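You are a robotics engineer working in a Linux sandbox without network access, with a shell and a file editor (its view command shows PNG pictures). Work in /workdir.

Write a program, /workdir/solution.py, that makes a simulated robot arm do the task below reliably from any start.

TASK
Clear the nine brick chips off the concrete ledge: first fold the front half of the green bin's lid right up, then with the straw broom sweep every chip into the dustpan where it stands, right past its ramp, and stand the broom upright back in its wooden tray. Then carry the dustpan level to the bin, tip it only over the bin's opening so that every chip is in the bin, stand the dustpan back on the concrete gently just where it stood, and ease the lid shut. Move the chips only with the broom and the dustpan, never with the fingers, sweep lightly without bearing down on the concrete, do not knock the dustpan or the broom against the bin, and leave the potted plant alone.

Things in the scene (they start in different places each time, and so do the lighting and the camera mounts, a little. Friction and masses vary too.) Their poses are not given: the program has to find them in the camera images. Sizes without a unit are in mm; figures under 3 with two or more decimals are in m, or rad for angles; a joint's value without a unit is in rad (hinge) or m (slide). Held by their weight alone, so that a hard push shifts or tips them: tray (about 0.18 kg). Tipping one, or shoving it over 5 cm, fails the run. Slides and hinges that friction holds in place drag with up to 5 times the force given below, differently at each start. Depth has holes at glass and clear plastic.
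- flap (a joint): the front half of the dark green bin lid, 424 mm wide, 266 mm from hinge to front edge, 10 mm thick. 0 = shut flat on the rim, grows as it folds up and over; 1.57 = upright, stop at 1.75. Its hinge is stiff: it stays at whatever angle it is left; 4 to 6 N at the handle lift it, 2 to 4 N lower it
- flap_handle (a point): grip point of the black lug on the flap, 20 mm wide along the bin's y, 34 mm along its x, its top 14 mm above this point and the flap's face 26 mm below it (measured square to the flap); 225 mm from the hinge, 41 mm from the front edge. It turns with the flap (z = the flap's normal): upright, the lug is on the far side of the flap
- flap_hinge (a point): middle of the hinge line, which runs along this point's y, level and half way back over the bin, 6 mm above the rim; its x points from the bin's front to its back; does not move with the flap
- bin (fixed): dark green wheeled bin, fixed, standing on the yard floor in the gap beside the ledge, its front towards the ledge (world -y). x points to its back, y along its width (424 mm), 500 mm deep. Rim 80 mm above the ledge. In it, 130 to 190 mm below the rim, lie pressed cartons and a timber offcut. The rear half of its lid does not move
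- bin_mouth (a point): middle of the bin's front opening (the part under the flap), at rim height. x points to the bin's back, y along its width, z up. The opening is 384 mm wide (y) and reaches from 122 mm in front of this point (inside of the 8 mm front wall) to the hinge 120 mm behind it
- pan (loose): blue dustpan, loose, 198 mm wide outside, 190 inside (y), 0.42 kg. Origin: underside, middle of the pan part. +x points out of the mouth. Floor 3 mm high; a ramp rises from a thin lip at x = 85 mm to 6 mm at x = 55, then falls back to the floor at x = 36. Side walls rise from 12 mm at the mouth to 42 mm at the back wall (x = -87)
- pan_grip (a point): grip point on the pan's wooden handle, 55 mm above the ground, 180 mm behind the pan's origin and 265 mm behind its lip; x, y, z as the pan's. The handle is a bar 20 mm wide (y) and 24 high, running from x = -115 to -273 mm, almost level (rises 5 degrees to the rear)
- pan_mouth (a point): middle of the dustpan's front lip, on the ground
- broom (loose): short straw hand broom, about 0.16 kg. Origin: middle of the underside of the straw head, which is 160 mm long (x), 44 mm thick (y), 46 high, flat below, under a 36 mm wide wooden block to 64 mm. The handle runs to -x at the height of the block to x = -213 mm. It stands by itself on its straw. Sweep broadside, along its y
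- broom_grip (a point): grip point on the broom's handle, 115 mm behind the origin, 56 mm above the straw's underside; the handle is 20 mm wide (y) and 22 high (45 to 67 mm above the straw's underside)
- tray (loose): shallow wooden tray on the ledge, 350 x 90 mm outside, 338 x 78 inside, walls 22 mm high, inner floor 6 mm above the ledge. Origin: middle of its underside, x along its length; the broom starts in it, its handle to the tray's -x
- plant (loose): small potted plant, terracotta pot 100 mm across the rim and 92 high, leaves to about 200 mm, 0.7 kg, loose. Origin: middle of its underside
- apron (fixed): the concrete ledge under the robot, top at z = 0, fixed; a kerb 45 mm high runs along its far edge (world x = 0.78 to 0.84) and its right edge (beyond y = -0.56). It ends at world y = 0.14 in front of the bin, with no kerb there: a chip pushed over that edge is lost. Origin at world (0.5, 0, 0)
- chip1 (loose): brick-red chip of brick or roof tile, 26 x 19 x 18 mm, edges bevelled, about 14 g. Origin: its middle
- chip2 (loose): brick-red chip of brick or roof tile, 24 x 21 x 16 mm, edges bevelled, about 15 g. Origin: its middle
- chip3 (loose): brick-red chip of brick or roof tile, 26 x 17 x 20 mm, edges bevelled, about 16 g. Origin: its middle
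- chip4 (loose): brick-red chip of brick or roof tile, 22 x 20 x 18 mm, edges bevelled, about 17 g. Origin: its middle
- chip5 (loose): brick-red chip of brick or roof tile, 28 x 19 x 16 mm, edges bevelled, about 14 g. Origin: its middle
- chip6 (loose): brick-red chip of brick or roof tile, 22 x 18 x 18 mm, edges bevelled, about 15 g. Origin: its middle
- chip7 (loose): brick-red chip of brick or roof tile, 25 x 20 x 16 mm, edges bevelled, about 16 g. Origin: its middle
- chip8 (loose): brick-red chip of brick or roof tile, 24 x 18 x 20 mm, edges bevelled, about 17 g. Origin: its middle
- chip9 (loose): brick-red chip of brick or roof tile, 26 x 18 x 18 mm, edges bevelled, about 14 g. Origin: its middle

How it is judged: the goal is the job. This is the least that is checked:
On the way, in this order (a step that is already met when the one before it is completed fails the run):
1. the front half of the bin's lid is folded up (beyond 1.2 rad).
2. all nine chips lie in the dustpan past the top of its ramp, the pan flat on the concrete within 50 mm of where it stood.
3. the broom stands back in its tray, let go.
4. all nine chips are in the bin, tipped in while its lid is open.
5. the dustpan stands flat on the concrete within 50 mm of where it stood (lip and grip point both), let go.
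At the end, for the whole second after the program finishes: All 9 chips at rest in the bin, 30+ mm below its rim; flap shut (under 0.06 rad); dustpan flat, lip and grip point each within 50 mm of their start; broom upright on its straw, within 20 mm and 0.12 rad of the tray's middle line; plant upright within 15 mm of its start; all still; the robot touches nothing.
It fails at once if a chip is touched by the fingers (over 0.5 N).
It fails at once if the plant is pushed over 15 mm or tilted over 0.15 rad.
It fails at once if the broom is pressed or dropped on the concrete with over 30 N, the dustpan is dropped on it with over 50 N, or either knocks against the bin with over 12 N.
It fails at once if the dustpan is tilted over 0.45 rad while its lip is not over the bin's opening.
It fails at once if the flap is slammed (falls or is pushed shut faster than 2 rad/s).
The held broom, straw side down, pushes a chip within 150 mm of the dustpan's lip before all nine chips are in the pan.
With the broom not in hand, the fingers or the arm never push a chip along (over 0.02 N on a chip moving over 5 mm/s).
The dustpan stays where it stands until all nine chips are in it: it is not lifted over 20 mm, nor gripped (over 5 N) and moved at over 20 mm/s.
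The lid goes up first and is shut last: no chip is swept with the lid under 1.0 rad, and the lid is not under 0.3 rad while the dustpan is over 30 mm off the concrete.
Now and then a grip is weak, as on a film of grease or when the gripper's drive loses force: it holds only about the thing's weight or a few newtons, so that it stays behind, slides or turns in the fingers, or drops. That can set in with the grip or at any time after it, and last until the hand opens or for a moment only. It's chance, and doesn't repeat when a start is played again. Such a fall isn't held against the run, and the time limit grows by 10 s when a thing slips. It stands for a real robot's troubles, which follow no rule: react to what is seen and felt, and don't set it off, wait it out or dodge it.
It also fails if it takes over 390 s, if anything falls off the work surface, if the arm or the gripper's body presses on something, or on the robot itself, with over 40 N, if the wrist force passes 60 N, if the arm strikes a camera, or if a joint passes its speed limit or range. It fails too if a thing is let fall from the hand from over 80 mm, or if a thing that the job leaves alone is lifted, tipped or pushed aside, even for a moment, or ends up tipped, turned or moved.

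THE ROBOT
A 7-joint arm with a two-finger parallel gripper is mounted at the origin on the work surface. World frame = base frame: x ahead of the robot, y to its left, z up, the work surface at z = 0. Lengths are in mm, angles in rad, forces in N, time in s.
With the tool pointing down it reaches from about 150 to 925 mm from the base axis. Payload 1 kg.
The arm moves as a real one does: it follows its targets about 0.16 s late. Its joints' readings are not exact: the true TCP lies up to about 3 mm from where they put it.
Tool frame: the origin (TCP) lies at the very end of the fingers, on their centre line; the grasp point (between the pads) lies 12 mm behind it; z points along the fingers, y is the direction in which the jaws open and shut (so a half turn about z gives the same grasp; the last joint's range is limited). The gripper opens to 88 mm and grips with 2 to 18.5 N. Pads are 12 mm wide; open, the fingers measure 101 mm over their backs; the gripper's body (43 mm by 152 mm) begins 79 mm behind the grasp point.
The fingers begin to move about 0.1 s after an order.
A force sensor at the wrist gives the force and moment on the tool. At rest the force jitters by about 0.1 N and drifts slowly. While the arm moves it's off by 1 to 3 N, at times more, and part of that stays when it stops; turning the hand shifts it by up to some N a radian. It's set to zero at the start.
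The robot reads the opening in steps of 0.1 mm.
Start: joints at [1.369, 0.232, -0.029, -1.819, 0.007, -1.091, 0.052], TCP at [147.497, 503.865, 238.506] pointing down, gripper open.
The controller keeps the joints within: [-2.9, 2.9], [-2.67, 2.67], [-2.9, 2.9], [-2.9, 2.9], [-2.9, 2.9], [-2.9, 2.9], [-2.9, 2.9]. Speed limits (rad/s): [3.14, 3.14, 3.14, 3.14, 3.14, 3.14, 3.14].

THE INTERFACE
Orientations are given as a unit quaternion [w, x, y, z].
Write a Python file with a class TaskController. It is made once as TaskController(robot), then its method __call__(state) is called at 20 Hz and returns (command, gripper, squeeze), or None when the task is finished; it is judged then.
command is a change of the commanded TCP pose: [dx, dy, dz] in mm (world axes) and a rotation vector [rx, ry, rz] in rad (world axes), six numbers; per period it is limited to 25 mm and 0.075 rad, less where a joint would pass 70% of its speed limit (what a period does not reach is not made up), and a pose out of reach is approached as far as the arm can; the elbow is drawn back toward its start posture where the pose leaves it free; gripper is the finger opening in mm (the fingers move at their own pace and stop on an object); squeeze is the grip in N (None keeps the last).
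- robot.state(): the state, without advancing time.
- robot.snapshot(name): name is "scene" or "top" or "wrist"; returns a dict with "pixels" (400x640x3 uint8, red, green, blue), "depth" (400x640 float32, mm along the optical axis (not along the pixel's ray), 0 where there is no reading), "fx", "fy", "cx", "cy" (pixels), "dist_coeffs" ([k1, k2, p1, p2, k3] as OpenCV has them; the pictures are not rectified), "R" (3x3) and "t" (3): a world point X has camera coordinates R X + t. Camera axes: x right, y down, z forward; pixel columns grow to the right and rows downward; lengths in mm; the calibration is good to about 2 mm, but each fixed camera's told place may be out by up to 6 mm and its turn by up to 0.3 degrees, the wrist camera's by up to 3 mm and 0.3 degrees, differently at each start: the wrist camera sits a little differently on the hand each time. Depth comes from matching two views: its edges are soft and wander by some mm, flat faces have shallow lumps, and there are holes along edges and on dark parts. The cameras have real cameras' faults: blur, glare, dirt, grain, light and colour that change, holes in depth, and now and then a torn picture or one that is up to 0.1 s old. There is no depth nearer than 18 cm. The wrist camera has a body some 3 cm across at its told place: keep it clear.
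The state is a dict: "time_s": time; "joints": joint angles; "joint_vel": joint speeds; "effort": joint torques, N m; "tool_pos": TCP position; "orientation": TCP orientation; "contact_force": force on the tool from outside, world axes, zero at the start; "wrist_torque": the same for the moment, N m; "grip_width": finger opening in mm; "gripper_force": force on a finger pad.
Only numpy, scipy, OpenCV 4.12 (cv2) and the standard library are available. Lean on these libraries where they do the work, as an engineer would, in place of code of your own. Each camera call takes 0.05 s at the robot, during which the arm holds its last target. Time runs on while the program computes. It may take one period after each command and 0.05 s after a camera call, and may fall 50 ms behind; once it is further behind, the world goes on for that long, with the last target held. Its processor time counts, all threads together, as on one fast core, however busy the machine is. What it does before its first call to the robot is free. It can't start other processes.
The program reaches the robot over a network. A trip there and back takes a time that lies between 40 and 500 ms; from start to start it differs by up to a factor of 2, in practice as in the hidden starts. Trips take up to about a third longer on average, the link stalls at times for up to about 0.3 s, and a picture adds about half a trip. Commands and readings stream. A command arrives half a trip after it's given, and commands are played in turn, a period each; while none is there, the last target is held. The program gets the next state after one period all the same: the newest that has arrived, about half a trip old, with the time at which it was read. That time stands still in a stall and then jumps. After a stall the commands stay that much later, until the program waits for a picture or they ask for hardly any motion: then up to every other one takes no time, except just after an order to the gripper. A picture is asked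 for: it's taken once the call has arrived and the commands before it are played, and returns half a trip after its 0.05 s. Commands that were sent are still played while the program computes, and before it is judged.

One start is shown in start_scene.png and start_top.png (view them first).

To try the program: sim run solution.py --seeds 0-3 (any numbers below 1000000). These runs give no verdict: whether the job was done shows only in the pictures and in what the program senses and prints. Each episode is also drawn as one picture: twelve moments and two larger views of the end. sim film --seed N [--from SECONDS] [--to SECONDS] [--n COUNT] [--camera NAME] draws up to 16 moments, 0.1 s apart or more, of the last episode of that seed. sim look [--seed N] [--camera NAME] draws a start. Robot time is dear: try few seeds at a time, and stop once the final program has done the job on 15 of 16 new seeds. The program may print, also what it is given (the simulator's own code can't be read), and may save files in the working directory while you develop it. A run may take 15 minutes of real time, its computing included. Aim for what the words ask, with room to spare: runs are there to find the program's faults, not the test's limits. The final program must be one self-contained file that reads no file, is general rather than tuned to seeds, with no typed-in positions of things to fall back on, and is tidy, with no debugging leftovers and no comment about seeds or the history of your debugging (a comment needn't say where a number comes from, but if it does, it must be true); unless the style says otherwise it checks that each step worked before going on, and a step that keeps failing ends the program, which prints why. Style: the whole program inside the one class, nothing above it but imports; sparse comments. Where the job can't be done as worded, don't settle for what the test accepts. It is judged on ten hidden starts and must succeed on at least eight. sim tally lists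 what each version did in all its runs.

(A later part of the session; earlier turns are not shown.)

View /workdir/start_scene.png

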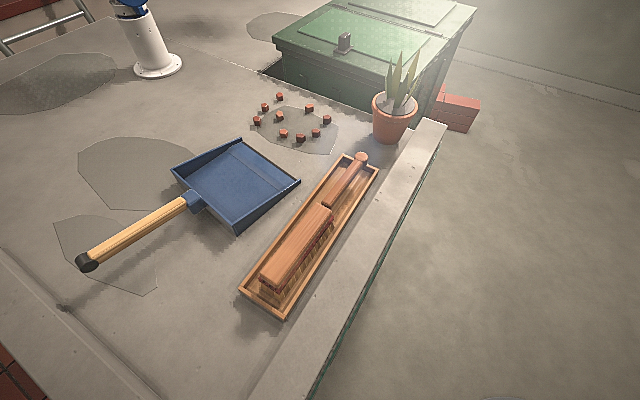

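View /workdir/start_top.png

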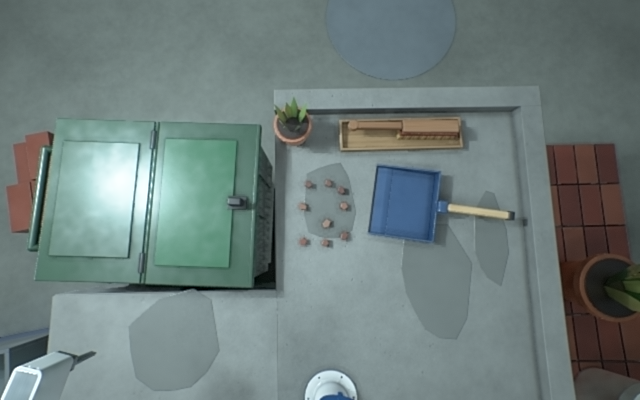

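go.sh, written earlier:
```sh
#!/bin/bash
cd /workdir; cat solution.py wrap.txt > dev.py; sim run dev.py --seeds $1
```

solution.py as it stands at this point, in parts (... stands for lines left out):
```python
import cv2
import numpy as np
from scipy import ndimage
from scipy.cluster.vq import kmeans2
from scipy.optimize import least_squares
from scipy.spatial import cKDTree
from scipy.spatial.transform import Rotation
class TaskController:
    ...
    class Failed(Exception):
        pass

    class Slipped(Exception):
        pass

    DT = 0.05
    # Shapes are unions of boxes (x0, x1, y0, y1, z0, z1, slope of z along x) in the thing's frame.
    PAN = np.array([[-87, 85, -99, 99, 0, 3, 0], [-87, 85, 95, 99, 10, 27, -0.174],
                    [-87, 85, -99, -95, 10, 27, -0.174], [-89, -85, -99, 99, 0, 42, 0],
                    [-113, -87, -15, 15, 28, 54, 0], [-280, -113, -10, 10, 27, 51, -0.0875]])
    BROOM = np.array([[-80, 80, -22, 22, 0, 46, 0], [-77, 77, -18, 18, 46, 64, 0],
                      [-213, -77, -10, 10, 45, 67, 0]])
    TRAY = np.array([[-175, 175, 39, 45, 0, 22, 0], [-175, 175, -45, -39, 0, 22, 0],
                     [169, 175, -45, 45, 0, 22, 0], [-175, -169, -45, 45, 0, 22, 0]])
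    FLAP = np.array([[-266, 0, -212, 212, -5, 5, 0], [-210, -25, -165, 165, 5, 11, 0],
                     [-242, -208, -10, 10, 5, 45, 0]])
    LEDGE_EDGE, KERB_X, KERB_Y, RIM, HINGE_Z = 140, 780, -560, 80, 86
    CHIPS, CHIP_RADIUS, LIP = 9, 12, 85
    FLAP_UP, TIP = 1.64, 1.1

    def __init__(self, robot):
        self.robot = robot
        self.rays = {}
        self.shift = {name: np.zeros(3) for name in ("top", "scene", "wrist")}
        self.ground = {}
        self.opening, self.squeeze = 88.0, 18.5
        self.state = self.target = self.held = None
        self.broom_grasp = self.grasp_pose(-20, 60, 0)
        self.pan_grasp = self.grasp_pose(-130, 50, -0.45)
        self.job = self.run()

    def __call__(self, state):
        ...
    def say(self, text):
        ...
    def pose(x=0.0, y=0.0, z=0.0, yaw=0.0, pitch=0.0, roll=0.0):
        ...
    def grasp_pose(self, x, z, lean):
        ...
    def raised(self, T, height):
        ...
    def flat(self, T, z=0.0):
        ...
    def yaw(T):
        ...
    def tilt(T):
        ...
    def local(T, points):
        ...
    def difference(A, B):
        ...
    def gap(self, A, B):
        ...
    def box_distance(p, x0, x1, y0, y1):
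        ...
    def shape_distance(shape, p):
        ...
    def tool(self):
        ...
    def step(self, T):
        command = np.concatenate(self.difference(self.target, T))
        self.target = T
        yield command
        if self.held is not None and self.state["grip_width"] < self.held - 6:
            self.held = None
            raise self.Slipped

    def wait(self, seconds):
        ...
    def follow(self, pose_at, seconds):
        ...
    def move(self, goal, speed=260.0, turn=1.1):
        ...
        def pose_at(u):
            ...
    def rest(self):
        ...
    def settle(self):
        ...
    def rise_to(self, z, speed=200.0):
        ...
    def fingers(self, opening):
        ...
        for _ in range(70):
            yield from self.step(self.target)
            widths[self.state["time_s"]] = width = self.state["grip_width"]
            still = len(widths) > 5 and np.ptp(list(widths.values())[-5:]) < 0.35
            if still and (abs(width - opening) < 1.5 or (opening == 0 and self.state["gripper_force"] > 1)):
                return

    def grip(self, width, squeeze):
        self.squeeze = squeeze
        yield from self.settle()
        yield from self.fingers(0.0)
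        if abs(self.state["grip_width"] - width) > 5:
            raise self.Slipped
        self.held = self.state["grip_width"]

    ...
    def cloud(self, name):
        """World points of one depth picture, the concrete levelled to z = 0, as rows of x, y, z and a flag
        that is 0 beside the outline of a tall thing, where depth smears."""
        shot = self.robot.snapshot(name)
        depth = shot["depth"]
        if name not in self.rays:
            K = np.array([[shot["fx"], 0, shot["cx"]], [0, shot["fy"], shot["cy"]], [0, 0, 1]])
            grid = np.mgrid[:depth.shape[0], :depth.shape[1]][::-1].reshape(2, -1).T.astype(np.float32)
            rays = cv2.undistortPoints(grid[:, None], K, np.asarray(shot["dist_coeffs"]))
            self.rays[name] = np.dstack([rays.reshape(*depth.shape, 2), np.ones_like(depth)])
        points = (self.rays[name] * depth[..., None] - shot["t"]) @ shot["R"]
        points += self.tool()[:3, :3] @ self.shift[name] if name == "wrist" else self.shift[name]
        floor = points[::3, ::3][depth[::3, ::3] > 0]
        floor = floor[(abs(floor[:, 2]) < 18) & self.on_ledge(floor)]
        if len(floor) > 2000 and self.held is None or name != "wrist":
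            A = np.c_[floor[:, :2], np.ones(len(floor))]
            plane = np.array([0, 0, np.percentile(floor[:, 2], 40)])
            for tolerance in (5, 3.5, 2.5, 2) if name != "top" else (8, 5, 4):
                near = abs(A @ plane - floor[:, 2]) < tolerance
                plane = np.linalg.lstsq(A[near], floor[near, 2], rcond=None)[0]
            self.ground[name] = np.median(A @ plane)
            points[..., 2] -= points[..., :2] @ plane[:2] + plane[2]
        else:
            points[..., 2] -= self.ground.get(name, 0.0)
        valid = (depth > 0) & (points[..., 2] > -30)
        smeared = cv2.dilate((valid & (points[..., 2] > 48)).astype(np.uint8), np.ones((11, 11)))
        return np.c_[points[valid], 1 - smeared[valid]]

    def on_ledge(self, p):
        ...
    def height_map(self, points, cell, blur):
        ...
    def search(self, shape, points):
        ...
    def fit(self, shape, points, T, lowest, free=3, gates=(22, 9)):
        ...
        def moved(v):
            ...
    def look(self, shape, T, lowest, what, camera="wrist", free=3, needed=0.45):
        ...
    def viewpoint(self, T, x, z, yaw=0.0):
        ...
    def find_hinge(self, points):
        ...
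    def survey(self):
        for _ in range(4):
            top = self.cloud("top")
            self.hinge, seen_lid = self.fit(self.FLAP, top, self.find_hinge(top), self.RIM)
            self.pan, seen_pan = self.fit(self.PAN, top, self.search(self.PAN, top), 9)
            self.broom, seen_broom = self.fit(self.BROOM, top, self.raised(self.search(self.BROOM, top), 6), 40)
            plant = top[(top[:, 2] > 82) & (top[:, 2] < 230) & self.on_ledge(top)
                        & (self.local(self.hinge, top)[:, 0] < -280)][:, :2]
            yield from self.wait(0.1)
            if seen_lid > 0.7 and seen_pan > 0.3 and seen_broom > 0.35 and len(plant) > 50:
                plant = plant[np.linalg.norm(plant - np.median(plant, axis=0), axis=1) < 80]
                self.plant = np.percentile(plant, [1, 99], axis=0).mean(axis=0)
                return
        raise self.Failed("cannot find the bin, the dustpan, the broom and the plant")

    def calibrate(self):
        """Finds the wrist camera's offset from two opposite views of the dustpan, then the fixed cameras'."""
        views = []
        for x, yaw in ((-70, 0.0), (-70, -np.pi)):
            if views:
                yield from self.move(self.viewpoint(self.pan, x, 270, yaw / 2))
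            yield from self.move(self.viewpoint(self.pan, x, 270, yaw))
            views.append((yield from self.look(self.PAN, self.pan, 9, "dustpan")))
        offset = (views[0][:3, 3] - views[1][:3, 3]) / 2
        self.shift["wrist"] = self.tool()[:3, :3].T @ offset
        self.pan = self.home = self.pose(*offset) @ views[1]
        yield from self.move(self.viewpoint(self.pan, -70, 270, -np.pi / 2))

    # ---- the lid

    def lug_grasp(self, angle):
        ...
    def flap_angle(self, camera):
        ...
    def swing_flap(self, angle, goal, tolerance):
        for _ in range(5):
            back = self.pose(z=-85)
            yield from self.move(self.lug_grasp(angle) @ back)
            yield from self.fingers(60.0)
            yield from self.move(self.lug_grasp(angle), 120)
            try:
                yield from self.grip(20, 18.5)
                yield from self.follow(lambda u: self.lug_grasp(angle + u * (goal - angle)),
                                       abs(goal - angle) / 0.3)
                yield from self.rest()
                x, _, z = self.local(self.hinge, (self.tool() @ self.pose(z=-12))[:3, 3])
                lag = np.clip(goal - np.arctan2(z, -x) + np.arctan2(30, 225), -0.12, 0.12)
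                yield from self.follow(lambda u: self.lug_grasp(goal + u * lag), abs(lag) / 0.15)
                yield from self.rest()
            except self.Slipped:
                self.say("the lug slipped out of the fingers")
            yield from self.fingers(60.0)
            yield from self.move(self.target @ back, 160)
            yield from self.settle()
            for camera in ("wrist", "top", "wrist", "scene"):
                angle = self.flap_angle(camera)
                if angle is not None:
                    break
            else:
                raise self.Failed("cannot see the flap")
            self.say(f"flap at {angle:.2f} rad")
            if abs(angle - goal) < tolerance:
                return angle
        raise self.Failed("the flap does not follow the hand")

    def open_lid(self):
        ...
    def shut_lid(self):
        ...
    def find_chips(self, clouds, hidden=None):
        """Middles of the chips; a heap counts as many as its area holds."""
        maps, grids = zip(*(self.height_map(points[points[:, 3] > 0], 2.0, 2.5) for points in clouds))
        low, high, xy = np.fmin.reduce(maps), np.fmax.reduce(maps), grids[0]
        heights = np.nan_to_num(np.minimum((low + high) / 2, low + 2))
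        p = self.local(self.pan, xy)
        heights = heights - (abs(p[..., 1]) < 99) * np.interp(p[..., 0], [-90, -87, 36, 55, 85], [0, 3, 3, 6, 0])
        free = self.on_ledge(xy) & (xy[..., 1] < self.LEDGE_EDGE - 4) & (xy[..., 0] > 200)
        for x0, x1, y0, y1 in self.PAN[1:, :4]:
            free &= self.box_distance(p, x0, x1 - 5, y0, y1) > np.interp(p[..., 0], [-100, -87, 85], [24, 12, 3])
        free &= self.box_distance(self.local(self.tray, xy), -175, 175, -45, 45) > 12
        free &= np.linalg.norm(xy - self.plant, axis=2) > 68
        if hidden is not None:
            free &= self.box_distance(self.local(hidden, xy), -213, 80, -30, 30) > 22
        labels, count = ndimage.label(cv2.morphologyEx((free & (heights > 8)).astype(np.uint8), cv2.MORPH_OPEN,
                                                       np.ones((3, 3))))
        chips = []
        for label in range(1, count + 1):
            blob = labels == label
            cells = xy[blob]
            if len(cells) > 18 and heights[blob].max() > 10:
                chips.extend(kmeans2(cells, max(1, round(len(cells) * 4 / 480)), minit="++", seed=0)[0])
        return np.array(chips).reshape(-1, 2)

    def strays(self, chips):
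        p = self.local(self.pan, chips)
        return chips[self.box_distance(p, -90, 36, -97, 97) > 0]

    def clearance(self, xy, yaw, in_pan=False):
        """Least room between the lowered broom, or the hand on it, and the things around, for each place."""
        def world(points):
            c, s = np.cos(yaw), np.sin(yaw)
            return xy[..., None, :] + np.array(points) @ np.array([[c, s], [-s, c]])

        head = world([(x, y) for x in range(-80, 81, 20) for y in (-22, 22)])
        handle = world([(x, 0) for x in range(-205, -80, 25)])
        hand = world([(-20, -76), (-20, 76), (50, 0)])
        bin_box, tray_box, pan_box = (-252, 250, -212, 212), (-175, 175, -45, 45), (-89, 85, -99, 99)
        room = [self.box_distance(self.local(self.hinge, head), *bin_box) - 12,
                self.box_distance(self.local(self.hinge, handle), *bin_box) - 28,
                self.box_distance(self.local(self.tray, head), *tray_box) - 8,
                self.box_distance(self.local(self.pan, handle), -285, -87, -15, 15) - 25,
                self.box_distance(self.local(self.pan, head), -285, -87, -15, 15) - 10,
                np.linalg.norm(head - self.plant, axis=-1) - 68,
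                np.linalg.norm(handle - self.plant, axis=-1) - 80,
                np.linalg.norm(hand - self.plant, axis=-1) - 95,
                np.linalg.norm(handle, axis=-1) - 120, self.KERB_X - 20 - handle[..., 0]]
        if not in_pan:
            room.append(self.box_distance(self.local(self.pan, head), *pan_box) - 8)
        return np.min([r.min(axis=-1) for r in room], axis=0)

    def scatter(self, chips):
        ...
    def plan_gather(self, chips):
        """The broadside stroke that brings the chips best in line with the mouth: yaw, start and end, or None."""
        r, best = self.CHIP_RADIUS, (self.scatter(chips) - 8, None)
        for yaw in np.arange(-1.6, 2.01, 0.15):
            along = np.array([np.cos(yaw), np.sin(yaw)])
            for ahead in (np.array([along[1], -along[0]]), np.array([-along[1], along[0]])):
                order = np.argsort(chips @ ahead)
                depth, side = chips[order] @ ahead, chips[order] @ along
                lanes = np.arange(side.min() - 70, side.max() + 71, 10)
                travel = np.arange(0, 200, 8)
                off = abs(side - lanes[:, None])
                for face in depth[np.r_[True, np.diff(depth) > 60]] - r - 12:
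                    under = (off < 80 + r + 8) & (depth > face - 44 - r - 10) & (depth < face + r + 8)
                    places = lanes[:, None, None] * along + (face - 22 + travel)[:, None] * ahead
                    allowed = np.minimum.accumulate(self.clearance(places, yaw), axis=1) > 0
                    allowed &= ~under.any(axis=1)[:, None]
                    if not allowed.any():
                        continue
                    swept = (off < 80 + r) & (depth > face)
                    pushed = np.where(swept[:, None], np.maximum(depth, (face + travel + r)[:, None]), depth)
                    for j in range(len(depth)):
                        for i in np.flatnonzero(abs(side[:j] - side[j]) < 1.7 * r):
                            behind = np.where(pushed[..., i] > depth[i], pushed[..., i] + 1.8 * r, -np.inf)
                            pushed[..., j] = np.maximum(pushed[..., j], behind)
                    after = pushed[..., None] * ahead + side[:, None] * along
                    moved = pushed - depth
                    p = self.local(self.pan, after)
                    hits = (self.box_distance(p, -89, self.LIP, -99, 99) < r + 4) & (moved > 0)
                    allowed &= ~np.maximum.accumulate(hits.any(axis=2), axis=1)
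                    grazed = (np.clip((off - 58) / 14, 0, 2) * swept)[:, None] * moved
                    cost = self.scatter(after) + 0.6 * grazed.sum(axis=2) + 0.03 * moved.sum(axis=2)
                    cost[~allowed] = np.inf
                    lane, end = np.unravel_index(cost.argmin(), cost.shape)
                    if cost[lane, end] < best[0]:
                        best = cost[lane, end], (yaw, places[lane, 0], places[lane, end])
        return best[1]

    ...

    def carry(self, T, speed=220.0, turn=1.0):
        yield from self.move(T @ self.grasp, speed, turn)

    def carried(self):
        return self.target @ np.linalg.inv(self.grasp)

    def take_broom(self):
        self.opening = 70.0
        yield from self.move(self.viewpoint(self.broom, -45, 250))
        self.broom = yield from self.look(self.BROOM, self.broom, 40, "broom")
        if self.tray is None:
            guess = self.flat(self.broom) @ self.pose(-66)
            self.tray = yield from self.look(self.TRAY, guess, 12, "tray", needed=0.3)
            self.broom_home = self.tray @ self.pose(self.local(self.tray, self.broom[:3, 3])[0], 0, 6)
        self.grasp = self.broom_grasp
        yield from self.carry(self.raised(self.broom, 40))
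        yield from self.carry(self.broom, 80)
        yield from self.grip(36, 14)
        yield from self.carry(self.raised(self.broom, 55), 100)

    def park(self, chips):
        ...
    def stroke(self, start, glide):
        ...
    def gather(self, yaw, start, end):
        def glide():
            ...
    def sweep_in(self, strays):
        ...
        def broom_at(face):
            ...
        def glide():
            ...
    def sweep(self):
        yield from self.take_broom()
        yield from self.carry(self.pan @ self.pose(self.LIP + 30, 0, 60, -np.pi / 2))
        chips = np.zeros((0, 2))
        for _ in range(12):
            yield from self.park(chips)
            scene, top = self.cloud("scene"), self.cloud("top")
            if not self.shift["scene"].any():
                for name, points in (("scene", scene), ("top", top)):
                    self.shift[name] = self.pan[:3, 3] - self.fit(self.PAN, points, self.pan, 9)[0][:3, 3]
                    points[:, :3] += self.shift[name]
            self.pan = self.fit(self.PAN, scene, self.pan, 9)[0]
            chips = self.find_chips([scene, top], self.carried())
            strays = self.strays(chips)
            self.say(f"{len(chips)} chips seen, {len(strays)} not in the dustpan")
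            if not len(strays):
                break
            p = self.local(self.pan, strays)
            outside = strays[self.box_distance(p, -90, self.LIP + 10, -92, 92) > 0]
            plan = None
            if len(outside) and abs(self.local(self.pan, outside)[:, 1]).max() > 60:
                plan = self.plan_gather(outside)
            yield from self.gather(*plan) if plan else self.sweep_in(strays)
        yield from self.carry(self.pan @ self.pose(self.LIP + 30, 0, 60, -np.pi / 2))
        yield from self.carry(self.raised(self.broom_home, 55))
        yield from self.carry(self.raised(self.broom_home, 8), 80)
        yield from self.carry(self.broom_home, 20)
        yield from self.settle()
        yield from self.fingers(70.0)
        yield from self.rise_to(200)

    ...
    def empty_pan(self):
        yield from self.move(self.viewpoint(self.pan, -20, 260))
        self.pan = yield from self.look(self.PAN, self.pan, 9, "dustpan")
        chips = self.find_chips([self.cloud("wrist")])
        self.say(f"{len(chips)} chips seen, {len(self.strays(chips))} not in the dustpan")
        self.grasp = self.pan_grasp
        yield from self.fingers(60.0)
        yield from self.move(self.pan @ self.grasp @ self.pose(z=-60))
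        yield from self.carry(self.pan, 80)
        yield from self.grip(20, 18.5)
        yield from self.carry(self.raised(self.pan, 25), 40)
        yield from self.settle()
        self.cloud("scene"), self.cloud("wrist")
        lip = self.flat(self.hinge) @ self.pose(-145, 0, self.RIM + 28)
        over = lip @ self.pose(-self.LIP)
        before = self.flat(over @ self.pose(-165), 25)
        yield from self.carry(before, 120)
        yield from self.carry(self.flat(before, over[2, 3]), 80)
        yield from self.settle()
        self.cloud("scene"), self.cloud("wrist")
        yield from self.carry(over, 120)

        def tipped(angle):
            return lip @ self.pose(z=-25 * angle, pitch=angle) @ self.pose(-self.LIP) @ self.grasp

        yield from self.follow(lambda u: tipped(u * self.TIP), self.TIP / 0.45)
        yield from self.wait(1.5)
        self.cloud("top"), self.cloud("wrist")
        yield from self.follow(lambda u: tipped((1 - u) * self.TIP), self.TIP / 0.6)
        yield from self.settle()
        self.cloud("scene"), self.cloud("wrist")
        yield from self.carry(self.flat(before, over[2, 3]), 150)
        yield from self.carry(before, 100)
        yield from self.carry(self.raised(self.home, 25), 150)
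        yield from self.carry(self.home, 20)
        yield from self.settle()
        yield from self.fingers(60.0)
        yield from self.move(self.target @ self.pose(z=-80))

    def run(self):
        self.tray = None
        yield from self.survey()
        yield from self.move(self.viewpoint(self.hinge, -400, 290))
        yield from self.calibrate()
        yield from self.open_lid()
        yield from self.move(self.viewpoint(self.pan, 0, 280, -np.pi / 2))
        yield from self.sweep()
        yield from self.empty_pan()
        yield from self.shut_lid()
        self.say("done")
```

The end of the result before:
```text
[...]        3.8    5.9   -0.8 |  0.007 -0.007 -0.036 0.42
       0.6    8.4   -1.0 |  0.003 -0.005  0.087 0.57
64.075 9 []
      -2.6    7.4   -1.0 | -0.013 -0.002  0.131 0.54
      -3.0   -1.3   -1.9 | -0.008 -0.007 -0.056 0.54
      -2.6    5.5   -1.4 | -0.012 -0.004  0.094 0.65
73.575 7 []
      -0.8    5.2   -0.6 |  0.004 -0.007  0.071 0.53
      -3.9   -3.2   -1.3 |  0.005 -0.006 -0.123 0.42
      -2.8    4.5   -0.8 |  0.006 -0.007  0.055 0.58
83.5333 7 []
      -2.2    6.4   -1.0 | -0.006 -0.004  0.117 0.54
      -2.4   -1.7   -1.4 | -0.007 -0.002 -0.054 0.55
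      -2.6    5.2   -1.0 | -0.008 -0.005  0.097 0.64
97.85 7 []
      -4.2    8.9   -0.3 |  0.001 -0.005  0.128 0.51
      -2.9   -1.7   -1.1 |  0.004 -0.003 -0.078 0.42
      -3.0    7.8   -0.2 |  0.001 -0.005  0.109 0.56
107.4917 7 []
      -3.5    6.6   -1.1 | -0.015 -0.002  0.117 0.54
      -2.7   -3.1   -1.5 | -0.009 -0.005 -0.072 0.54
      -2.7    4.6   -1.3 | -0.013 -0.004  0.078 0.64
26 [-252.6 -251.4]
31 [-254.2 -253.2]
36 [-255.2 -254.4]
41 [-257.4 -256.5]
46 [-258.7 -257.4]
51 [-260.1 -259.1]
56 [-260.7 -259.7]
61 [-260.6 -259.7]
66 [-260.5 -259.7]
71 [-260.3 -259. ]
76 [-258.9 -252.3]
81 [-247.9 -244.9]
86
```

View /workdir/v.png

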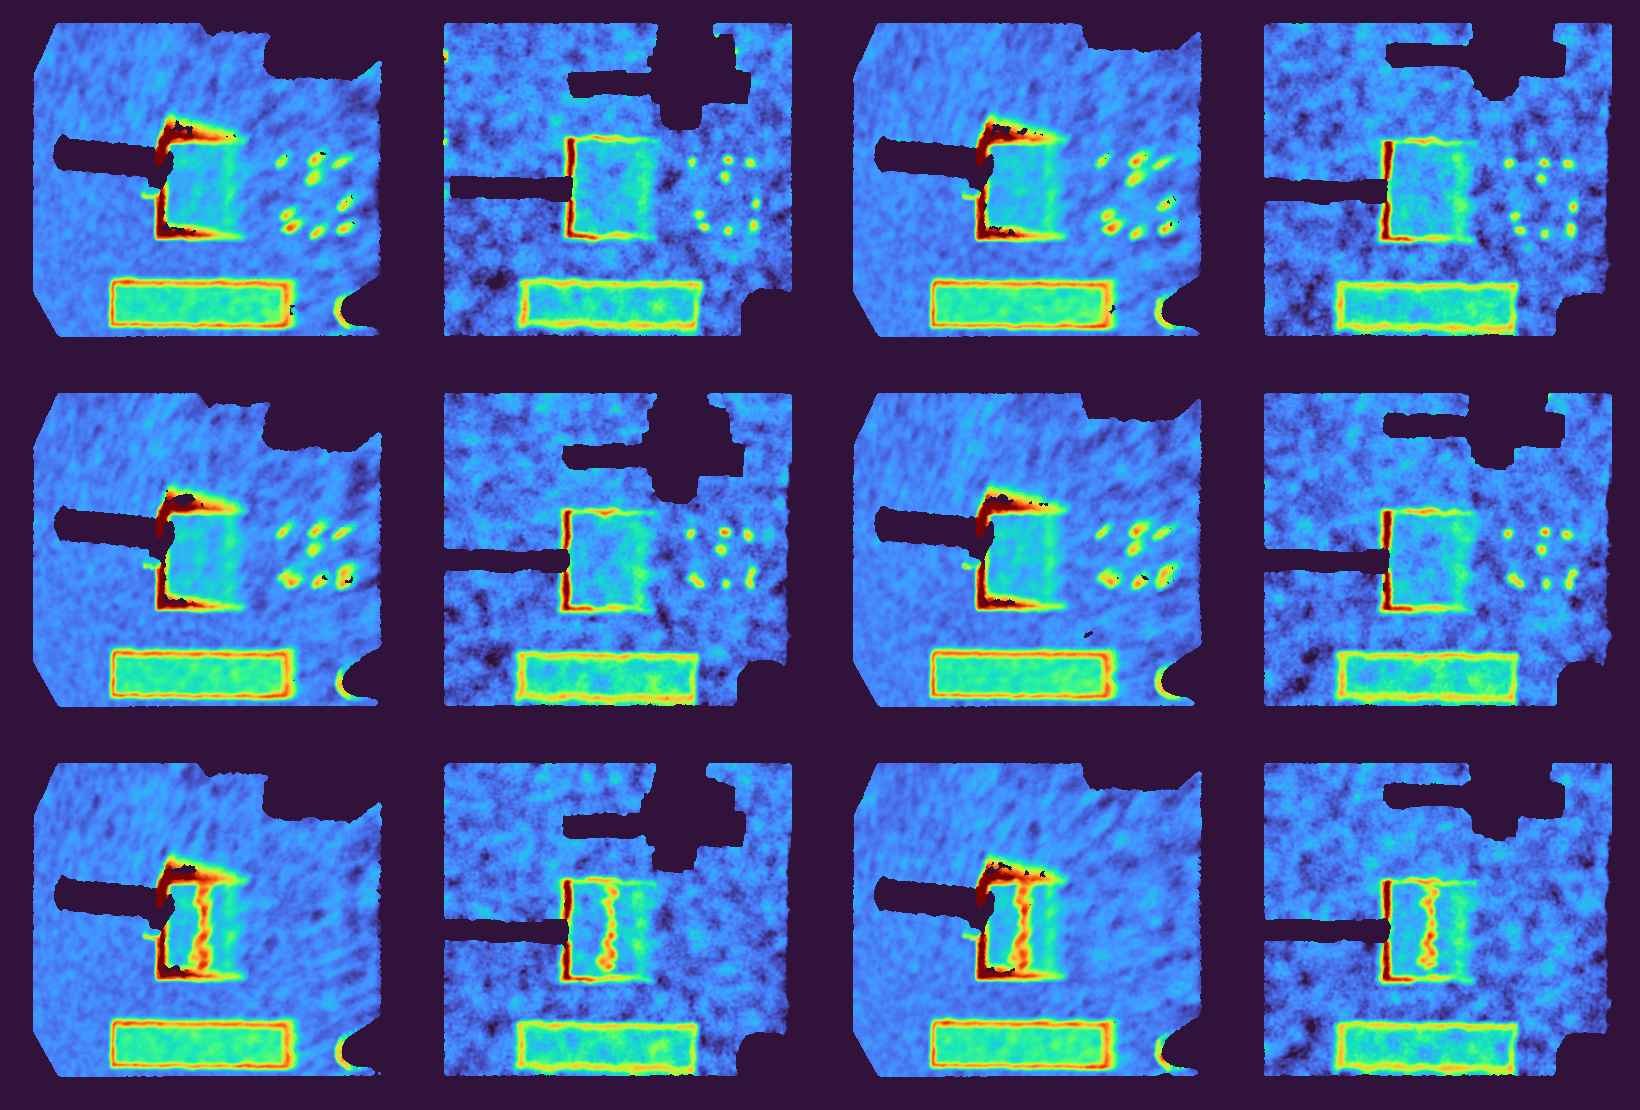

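```bash
cd /workdir; python3 - <<'E'
s=open('solution.py').read()
def rep(a,b):
    global s
    assert a in s,a
    s=s.replace(a,b)
rep('''np.array([[-87, 85, -99, 99, 0, 3, 0], [-87, 85, 95, 99, 10, 27, -0.174],
''','''np.array([[-87, 55, -99, 99, 0, 3, 0], [45, 85, -99, 99, 14, 17, -0.19],
                    [-87, 85, 95, 99, 10, 27, -0.174],
''')
rep("self.PAN[1:, :4]","self.PAN[2:, :4]")
rep("    FLAP_UP, TIP = 1.64, 1.1\n","    FLAP_UP = 1.64\n    BIN_BOX, PAN_BOX, TRAY_BOX = (-262, 250, -215, 215), (-89, 85, -99, 99), (-175, 175, -45, 45)\n")
rep('''        self.state = self.target = self.held = None
        self.broom_grasp = self.grasp_pose(-20, 60, 0)
        self.pan_grasp = self.grasp_pose(-130, 50, -0.45)
''','''        self.state = self.target = self.held = self.force_limit = self.grasp = None
        self.hinge = self.flap = self.plant = self.pan = self.home = self.broom = self.broom_home = self.tray = None
''')
rep('''        if self.held is not None and self.state["grip_width"] < self.held - 6:
            self.held = None
            raise self.Slipped
''','''        if self.held is not None:
            if abs(self.state["grip_width"] - self.held) > 5:
                raise self.Slipped("slipped in the fingers")
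            if np.linalg.norm(self.state["contact_force"]) > self.force_limit:
                raise self.Slipped("met too much resistance")
''')
rep('''    def grip(self, width, squeeze):
        self.squeeze = squeeze
''','''    def grip(self, width, squeeze, force_limit):
        self.squeeze, self.force_limit = squeeze, force_limit
''')
rep('''> 5:
            raise self.Slipped
''','''> 5:
            raise self.Slipped("was not gripped squarely")
''')
rep("self.grip(20, 18.5)\n                yield from self.follow","self.grip(20, 18.5, 42)\n                yield from self.follow")
rep('''            except self.Slipped:
                self.say("the lug slipped out of the fingers")''','''            except self.Slipped as why:
                self.say(f"the lug {why}")''')
rep('''        if len(floor) > 2000 and self.held is None or name != "wrist":''','''        if len(floor) > 2000:''')
rep('''        free = self.on_ledge(xy) & (xy[..., 1] < self.LEDGE_EDGE - 4) & (xy[..., 0] > 200)
''','''        free = self.box_distance(xy, 200, self.KERB_X - 25, self.KERB_Y + 25, self.LEDGE_EDGE - 4) < 0
''')
rep("self.local(self.tray, xy), -175, 175, -45, 45) > 12","self.local(self.tray, xy), *self.TRAY_BOX) > 12")
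rep('''        bin_box, tray_box, pan_box = (-252, 250, -212, 212), (-175, 175, -45, 45), (-89, 85, -99, 99)
''','')
rep("*bin_box) - 12","*self.BIN_BOX) - 8");rep("*bin_box) - 28","*self.BIN_BOX) - 25");rep("*tray_box","*self.TRAY_BOX")
rep('''self.KERB_X - 20 - handle[..., 0]]
        if not in_pan:
            room.append(self.box_distance(self.local(self.pan, head), *pan_box) - 8)
''','''self.KERB_X - 20 - handle[..., 0],
                self.box_distance(self.local(self.pan, head), *self.PAN_BOX) - 8]
''')
rep(", in_pan=False","")
rep("self.box_distance(p, -89, self.LIP, -99, 99)","self.box_distance(p, *self.PAN_BOX)")
rep("max(1, round(len(cells) * 4 / 480))","max(1, round(heights[blob].sum() * 4 / 4700))")
a=s.index("    def take_broom(self):")
s=s[:a]+'''    def rediscover(self, shape, other_shape, other):
        """Lifts the empty hand out of the way and finds a dropped thing again."""
        yield from self.rise_to(self.target[2, 3] + 90)
        self.opening = 70.0
        yield from self.move(self.pose(*self.target[:2, 3], max(self.target[2, 3], 250), self.yaw(self.target),
                                       roll=np.pi))
        yield from self.move(self.pose(170, 230, 250, np.pi / 4, roll=np.pi))
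        yield from self.settle()
        top = self.cloud("top")
        top = top[self.shape_distance(other_shape, self.local(other, top)) > 14]
        return self.fit(shape, top, self.search(shape, top), 25, 6)[0]

    def look_at_broom(self):
        self.opening = 70.0
        yield from self.rise_to(200)
        yield from self.move(self.viewpoint(self.broom, -45, 250))
        self.broom = yield from self.look(self.BROOM, self.broom, 32, "broom", free=6, needed=0.4)
        if self.tilt(self.broom) > 0.5 or self.broom[2, 3] < -10:
            raise self.Failed("the broom has fallen over")
        if self.tilt(self.broom) < 0.1 and abs(self.broom[2, 0]) < 0.02:
            z = self.broom[2, 3]
            self.broom = self.flat(self.broom, 6 if abs(z - 6) < 2.5 else max(z, 0))

    def broom_is_home(self):
        x, y, z = self.local(self.tray, self.broom[:3, 3])
        return (abs(y) < 11 and 35 < x < 92 and z < 9 and self.tilt(self.broom) < 0.05
                and self.gap(self.broom, self.tray)[1] < 0.07)

    def take_broom(self):
        self.grasp = self.grasp_pose(-20, 60, 0)
        yield from self.carry(self.raised(self.broom, 40))
        yield from self.carry(self.broom, 80)
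        yield from self.grip(36, 12, 11)
        yield from self.carry(self.flat(self.broom, self.broom[2, 3] + 52), 100)
        yield from self.carry(self.before_mouth())

    def before_mouth(self):
        return self.pan @ self.pose(self.LIP + 30, 0, 58, -np.pi / 2)

    def park(self, chips):
        """Holds the broom low on the robot's side of the chips, out of the fixed cameras' way."""
        x = max(min(chips[:, 0].min(initial=1e3), self.pan[0, 3] - 90) - 105, 230)
        yield from self.carry(self.pose(x, (self.pan @ self.pose(self.LIP + 90))[1, 3], 45, np.pi / 2))
        yield from self.settle()

    def broom_sag(self, clouds):
        """How far the broom hangs below where the hand should hold it, and whether it is still held true."""
        points, expected = np.vstack(clouds), self.carried()
        points = points[np.linalg.norm(points[:, :2] - self.target[:2, 3], axis=1) > 35]
        seen, share = self.fit(self.BROOM, points, expected, 50, 6, (20, 12, 7))
        error = np.linalg.inv(expected) @ seen
        sag = 80 * abs(error[2, 0]) - error[2, 3]
        return sag, share > 0.3 and sag < 5.5 and abs(error[0, 3]) < 10 and abs(self.yaw(error)) < 0.06

    def stroke(self, start, glide):
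        yield from self.carry(self.flat(start, 48))
        yield from self.carry(start, 70)
        yield from glide
        yield from self.carry(self.flat(self.carried(), 48), 100)

    def gather(self, yaw, start, end):
        def glide():
            yield from self.carry(self.pose(*end, 4, yaw), 60)
            yield from self.carry(self.pose(*(end + 6 * (start - end) / np.linalg.norm(start - end)), 6, yaw), 60)

        yield from self.stroke(self.pose(*start, 4, yaw), glide())

    def sweep_in(self, strays):
        p = self.local(self.pan, strays)
        p = p[(abs(p[:, 1]) < 93) & (p[:, 0] > 0)]
        if not len(p):
            raise self.Failed("a chip lies where the broom cannot get at it")
        lane = np.clip((p[:, 1].min() + p[:, 1].max()) / 2, -7, 7)

        def broom_at(face):
            return self.pan @ self.pose(face + 22, lane, np.interp(face, [58, 95], [9.5, 4]), -np.pi / 2)

        first, last = max(p[:, 0].max() + self.CHIP_RADIUS + 14, 70), 0
        back = self.flat(broom_at(first))
        while self.box_distance(self.local(self.hinge, back[:2, 3] + np.outer([-80, 80], back[:2, 0])),
                                *self.BIN_BOX).min() < 27:
            first -= 1
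            back = self.flat(broom_at(first))

        def glide():
            yield from self.follow(lambda u: broom_at(first + u * (last - first)) @ self.grasp, (first - last) / 45)
            yield from self.carry(self.raised(broom_at(last + 8), 3), 60)

        yield from self.stroke(broom_at(first), glide())

    def sweep_chips(self):
        chips = np.zeros((0, 2))
        for _ in range(12):
            yield from self.park(chips)
            for _ in range(2):
                clouds = [self.cloud("scene"), self.cloud("top")]
                sag, true = self.broom_sag(clouds)
                if true:
                    break
            else:
                yield from self.carry(self.flat(self.carried(), np.clip(sag - 2, 0, 15)), 30)
                yield from self.rest()
                yield from self.fingers(70.0)
                raise self.Slipped("has shifted in the fingers")
            self.pan = self.fit(self.PAN, clouds[0], self.pan, 9)[0]
            chips = self.find_chips(clouds, self.carried())
            strays = self.strays(chips)
            self.say(f"about {len(chips)} chips seen, {len(strays)} not in the dustpan")
            if not len(strays):
                return
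            outside = strays[self.box_distance(self.local(self.pan, strays), -90, self.LIP + 10, -92, 92) > 0]
            plan = None
            if len(outside) and abs(self.local(self.pan, outside)[:, 1]).max() > 58:
                plan = self.plan_gather(outside)
            yield from self.gather(*plan) if plan else self.sweep_in(strays)
        raise self.Failed("the chips do not go into the dustpan")

    def stow_broom(self):
        yield from self.carry(self.before_mouth())
        yield from self.carry(self.raised(self.broom_home, 52))
        yield from self.carry(self.raised(self.broom_home, 10), 80)
        yield from self.carry(self.broom_home, 20)
        yield from self.settle()
        yield from self.fingers(70.0)
        self.broom = self.broom_home

    def recover_broom(self):
        self.held = None
        yield from self.rest()
        if self.opening == 0 and self.state["grip_width"] > 10:
            yield from self.carry(self.flat(self.carried(), 55), 60)
            yield from self.carry(self.before_mouth())
            yield from self.park(np.zeros((0, 2)))
            sag = self.broom_sag([self.cloud("scene"), self.cloud("top")])[0]
            yield from self.carry(self.flat(self.carried(), np.clip(sag - 2, 0, 15)), 30)
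            yield from self.rest()
            yield from self.fingers(70.0)
        self.broom = yield from self.rediscover(self.BROOM, self.PAN, self.pan)

    def look_at_pan(self):
        yield from self.rise_to(200)
        yield from self.move(self.viewpoint(self.pan, -10, 270))
        self.pan = yield from self.look(self.PAN, self.pan, 9, "dustpan")
        return self.find_chips([self.cloud("wrist")], self.broom)

    def sweep(self):
        yield from self.look_at_broom()
        if self.tray is None:
            self.tray = yield from self.look(self.TRAY, self.flat(self.broom) @ self.pose(-66), 12, "tray", needed=0.3)
            self.broom_home = self.tray @ self.pose(self.local(self.tray, self.broom[:3, 3])[0], 0, 6)
        swept = False
        for _ in range(6):
            try:
                yield from self.take_broom()
                if not swept:
                    yield from self.sweep_chips()
                    swept = True
                yield from self.stow_broom()
            except self.Slipped as why:
                self.say(f"the broom {why}")
                yield from self.recover_broom()
            yield from self.look_at_broom()
            if self.box_distance(self.local(self.tray, self.broom[:2, 3]), *self.TRAY_BOX) < 0:
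                self.tray = self.fit(self.TRAY, self.cloud("wrist"), self.tray, 12)[0]
            if swept and self.broom_is_home():
                chips = yield from self.look_at_pan()
                self.say(f"about {len(chips)} chips seen close up, {len(self.strays(chips))} not in the dustpan")
                if not len(self.strays(chips)):
                    return
                swept = False
                yield from self.look_at_broom()
        raise self.Failed("the sweeping does not get done")

    # ---- the dustpan

    def pan_in_hand(self):
        """The held dustpan's pose, and the number of depth points on chips in it."""
        points, expected = self.cloud("wrist"), self.carried()
        near = points[abs(self.local(expected, points)[:, 2] - 20) < 70]
        seen, share = self.fit(self.PAN, near, expected, 9, 6, (25, 12, 6))
        p = self.local(seen, near)
        load = np.sum((self.box_distance(p, -72, 85, -86, 86) < 0) & (p[:, 2] > 13) & (p[:, 2] < 30))
        self.say(f"pan in hand {share:.2f} {load} {(np.linalg.inv(expected) @ seen)[[0, 1, 2, 2], [3, 3, 3, 0]].round(3)}")
        return (seen if share > 0.4 else None), load

    def take_pan(self):
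        """The pads alone cannot stop the dustpan from pivoting, so the hand leans back until its body
        lies on the handle's tail."""
        lean = -1.03
        self.grasp = self.grasp_pose(-130, 50, lean)
        self.opening = 60.0
        yield from self.carry(self.raised(self.pan, 60))
        yield from self.carry(self.pan, 70)
        yield from self.grip(20, 18.5, 18)
        yield from self.carry(self.raised(self.pan, 25), 40)
        for _ in range(4):
            yield from self.rest()
            seen = self.pan_in_hand()[0]
            if seen is not None:
                droop = -np.arcsin(seen[2, 0])
                if abs(droop) < 0.025:
                    return
                lean -= droop
                if lean < -1.3:
                    break
                self.grasp = self.grasp_pose(-130, 50, lean)
                yield from self.carry(self.raised(self.pan, 25), turn=0.25)
        raise self.Slipped("does not hang level")

    def route(self, start, over):
        """A level path that stays low until it has to rise for the bin's rim."""
        shift, spin = self.difference(start, over)

        def pan_at(u):
            T = self.pose(*(start[:2, 3] + u * shift[:2]), 0, self.yaw(start) + u * spin[2])
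            lip = (T @ self.pose(self.LIP))[:2, 3] + np.outer([-99, 99], T[:2, 1])
            near = np.clip((self.local(self.hinge, lip)[:, 0].max() - self.BIN_BOX[0] + 140) / 120, 0, 1)
            return self.raised(T, 25 + (over[2, 3] - 25) * near ** 2 * (3 - 2 * near))

        return pan_at, np.linalg.norm(shift[:2])

    def over_bin(self, start):
        """Where to tip: as near the middle of the opening as the way past the plant allows."""
        for aside in range(0, 61, 5):
            over = self.flat(self.hinge) @ self.pose(-130 - self.LIP, aside, self.RIM + 28)
            pan_at = self.route(start, over)[0]
            if min(self.box_distance(self.local(pan_at(u), self.plant), *self.PAN_BOX)
                   for u in np.linspace(0, 1, 20)) > 90:
                break
        return over

    def tip(self, over):
        def tipped(angle):
            return over @ self.pose(self.LIP, 0, -22 * angle, pitch=angle) @ self.pose(-self.LIP) @ self.grasp

        angle = 0.0
        for goal in (1.1, 1.25, 1.35):
            yield from self.follow(lambda u: tipped(angle + u * (goal - angle)), (goal - angle) / 0.5)
            angle = goal
            yield from self.rest()
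            seen, load = self.pan_in_hand()
            if seen is not None and load < 60:
                break
        yield from self.follow(lambda u: tipped((1 - u) * angle), angle / 0.6)
        yield from self.rest()
        seen = self.pan_in_hand()[0]

    def empty_pan(self):
        yield from self.take_pan()
        over = self.over_bin(self.pan)
        pan_at, length = self.route(self.pan, over)
        yield from self.follow(lambda u: pan_at(u) @ self.grasp, length / 110)
        yield from self.tip(over)
        pan_at, length = self.route(self.home, over)
        yield from self.follow(lambda u: pan_at(1 - u) @ self.grasp, length / 130)
        yield from self.carry(self.home, 18)
        yield from self.settle()
        yield from self.fingers(60.0)
        yield from self.rise_to(200)
        self.pan = self.home
        chips = yield from self.look_at_pan()
        self.say(f"{len(chips)} chips left, dustpan {self.gap(self.pan, self.home)}")

    def run(self):
        yield from self.survey()
        yield from self.move(self.viewpoint(self.hinge, -400, 290))
        yield from self.calibrate()
        yield from self.open_lid()
        yield from self.move(self.viewpoint(self.pan, 0, 280, -np.pi / 2))
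        yield from self.sweep()
        yield from self.empty_pan()
        yield from self.shut_lid()
        self.say("done")
'''
rep('''        yield from self.move(self.viewpoint(self.pan, -70, 270, -np.pi / 2))

''','''        yield from self.move(self.viewpoint(self.pan, -70, 270, -np.pi / 2))
        for name, points in fixed.items():
            self.shift[name] = self.pan[:3, 3] - self.fit(self.PAN, points, self.pan, 9)[0][:3, 3]

''')
rep("    def calibrate(self):","    def calibrate(self, fixed):")
rep("axis=0).mean(axis=0)\n                return\n",'axis=0).mean(axis=0)\n                return {"top": top, "scene": self.cloud("scene")}\n')
rep("        yield from self.survey()","        fixed = yield from self.survey()");rep("self.calibrate()","self.calibrate(fixed)")
rep('''[0][:3, 3]

    # ---- the lid''','''[0][:3, 3]
        self.plant = self.plant + self.shift["top"][:2]

    # ---- the lid''')
open('solution.py','w').write(s)
E
time ./go.sh 1-4
```

```text
seed 1: stopped at 161.07 s: the program stopped with an error, or used up its computing time (161.07 s, 1.32 s of it while the program computed)
  peaks (forces smoothed over 0.04 s; joint_speed as a share of its limit): {'wrist_N': 9.85, 'joint_speed': 0.38}
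  printed:
    Traceback (most recent call last):
      File "/workdir/dev.py", line 825, in __call__
        pickle.dump((s._log, s._shots, s._said), s._f); s._f.flush(); s._log, s._shots, s._said = [], [], []
        ~~~~~~~~~~~^^^^^^^^^^^^^^^^^^^^^^^^^^^^^^^^^^^
    OSError: [Errno 27] File too large
    /workdir/runs/r1799221997_10563.pkl
    [ 35.2 s] flap at 1.64 rad
    [ 54.2 s] about 9 chips seen, 9 not in the dustpan
    [ 63.5 s] about 7 chips seen, 7 not in the dustpan
    [ 70.7 s] about 7 chips seen, 7 not in the dustpan
    [ 86.3 s] about 7 chips seen, 0 not in the dustpan
    [103.1 s] about 9 chips seen close up, 0 not in the dustpan
    [109.6 s] pan in hand 0.69 4336 [-4.441 -0.235 -7.607 -0.089]
    [111.5 s] pan in hand 0.69 4466 [ 0.192 -0.143  3.82  -0.   ]
    [120.0 s] pan in hand 0.75 104 [0.201 0.146 0.492 0.004]
    [121.9 s] pan in hand 0.75 118 [ 0.204 -0.058  0.59   0.011]
    [123.8 s] pan in hand 0.75 163 [0.152 0.032 0.582 0.007]
    [127.8 s] pan in hand 0.74 161 [ 0.289 -0.054  0.643  0.007]
    [140.2 s] 0 chips left, dustpan (np.float64(1.6051263154524615), np.float64(0.0032810269579370303))
    [160.5 s] flap at -0.01 rad
    [160.5 s] done
seed 2: ran (118.47 s, 1.02 s of it while the program computed)
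  peaks (forces smoothed over 0.04 s; joint_speed as a share of its limit): {'wrist_N': 12.4, 'joint_speed': 0.69}
  printed:
    /workdir/runs/r1799221998_10564.pkl
    [ 38.0 s] flap at 1.64 rad
    [ 58.8 s] about 9 chips seen, 9 not in the dustpan
    [ 69.0 s] about 9 chips seen, 9 not in the dustpan
    [ 76.6 s] about 9 chips seen, 9 not in the dustpan
    [ 92.4 s] about 9 chips seen, 0 not in the dustpan
    [111.2 s] off target by 21 mm, 0.08 rad
    [113.3 s] off target by 29 mm, 0.02 rad
    [116.8 s] giving up: cannot see the dustpan
seed 3: ran (107.77 s, 0.8 s of it while the program computed)
  peaks (forces smoothed over 0.04 s; joint_speed as a share of its limit): {'wrist_N': 27.23, 'joint_speed': 0.69}
  printed:
    /workdir/runs/r1799221997_10565.pkl
    [ 35.4 s] flap at 1.64 rad
    [ 54.8 s] about 9 chips seen, 9 not in the dustpan
    [ 64.7 s] about 8 chips seen, 8 not in the dustpan
    [ 80.5 s] about 7 chips seen, 0 not in the dustpan
    [ 98.3 s] off target by 6 mm, 0.03 rad
    [100.3 s] off target by 10 mm, 0.01 rad
    [100.8 s] about 8 chips seen close up, 0 not in the dustpan
    Traceback (most recent call last):
      File "/workdir/dev.py", line 815, in __call__
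        out = _Base.__call__(s, st)
      File "/workdir/dev.py", line 54, in __call__
        command = next(self.job)
      File "/workdir/dev.py", line 793, in run
        yield from self.empty_pan()
      File "/workdir/dev.py", line 771, in empty_pan
        yield from self.take_pan()
      File "/workdir/dev.py", line 716, in take_pan
        yield from self.grip(20, 18.5, 18)
      File "/workdir/dev.py", line 203, in grip
        raise self.Slipped("was not gripped squarely")
    program.TaskController.Slipped: was not gripped squarely
seed 4: stopped at 155.98 s: the program stopped with an error, or used up its computing time (155.98 s, 1.27 s of it while the program computed)
  peaks (forces smoothed over 0.04 s; joint_speed as a share of its limit): {'wrist_N': 10.67, 'joint_speed': 0.39}
  printed:
    Traceback (most recent call last):
      File "/workdir/dev.py", line 825, in __call__
        pickle.dump((s._log, s._shots, s._said), s._f); s._f.flush(); s._log, s._shots, s._said = [], [], []
        ~~~~~~~~~~~^^^^^^^^^^^^^^^^^^^^^^^^^^^^^^^^^^^
    OSError: [Errno 27] File too large
    /workdir/runs/r1799221997_10566.pkl
    [ 35.0 s] flap at 1.63 rad
    [ 49.3 s] the broom slipped in the fingers
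    [ 71.0 s] about 9 chips seen, 9 not in the dustpan
    [ 80.7 s] about 8 chips seen, 8 not in the dustpan
    [ 88.0 s] about 8 chips seen, 8 not in the dustpan
    [103.6 s] about 8 chips seen, 0 not in the dustpan
    [121.1 s] about 9 chips seen close up, 0 not in the dustpan
    [127.7 s] pan in hand 0.69 4227 [-0.764 -0.1   -8.174 -0.091]
    [129.6 s] pan in hand 0.68 4290 [ 0.445 -0.313  3.742  0.006]
    [138.0 s] pan in hand 0.74 138 [-1.461  0.098 -0.808  0.002]
    [139.9 s] pan in hand 0.74 47 [-1.665 -0.138 -1.028  0.003]
    [143.6 s] pan in hand 0.74 154 [ 0.302 -0.219  0.342  0.001]
seed 1 drawn, picture: /workdir/pics/film_23_1.png
seed 2 drawn, picture: /workdir/pics/film_23_2.png
seed 3 drawn, picture: /workdir/pics/film_23_3.png
seed 4 drawn, picture: /workdir/pics/film_23_4.png
4 run

real	3m7.992s
user	0m0.028s
sys	0m0.014s
```

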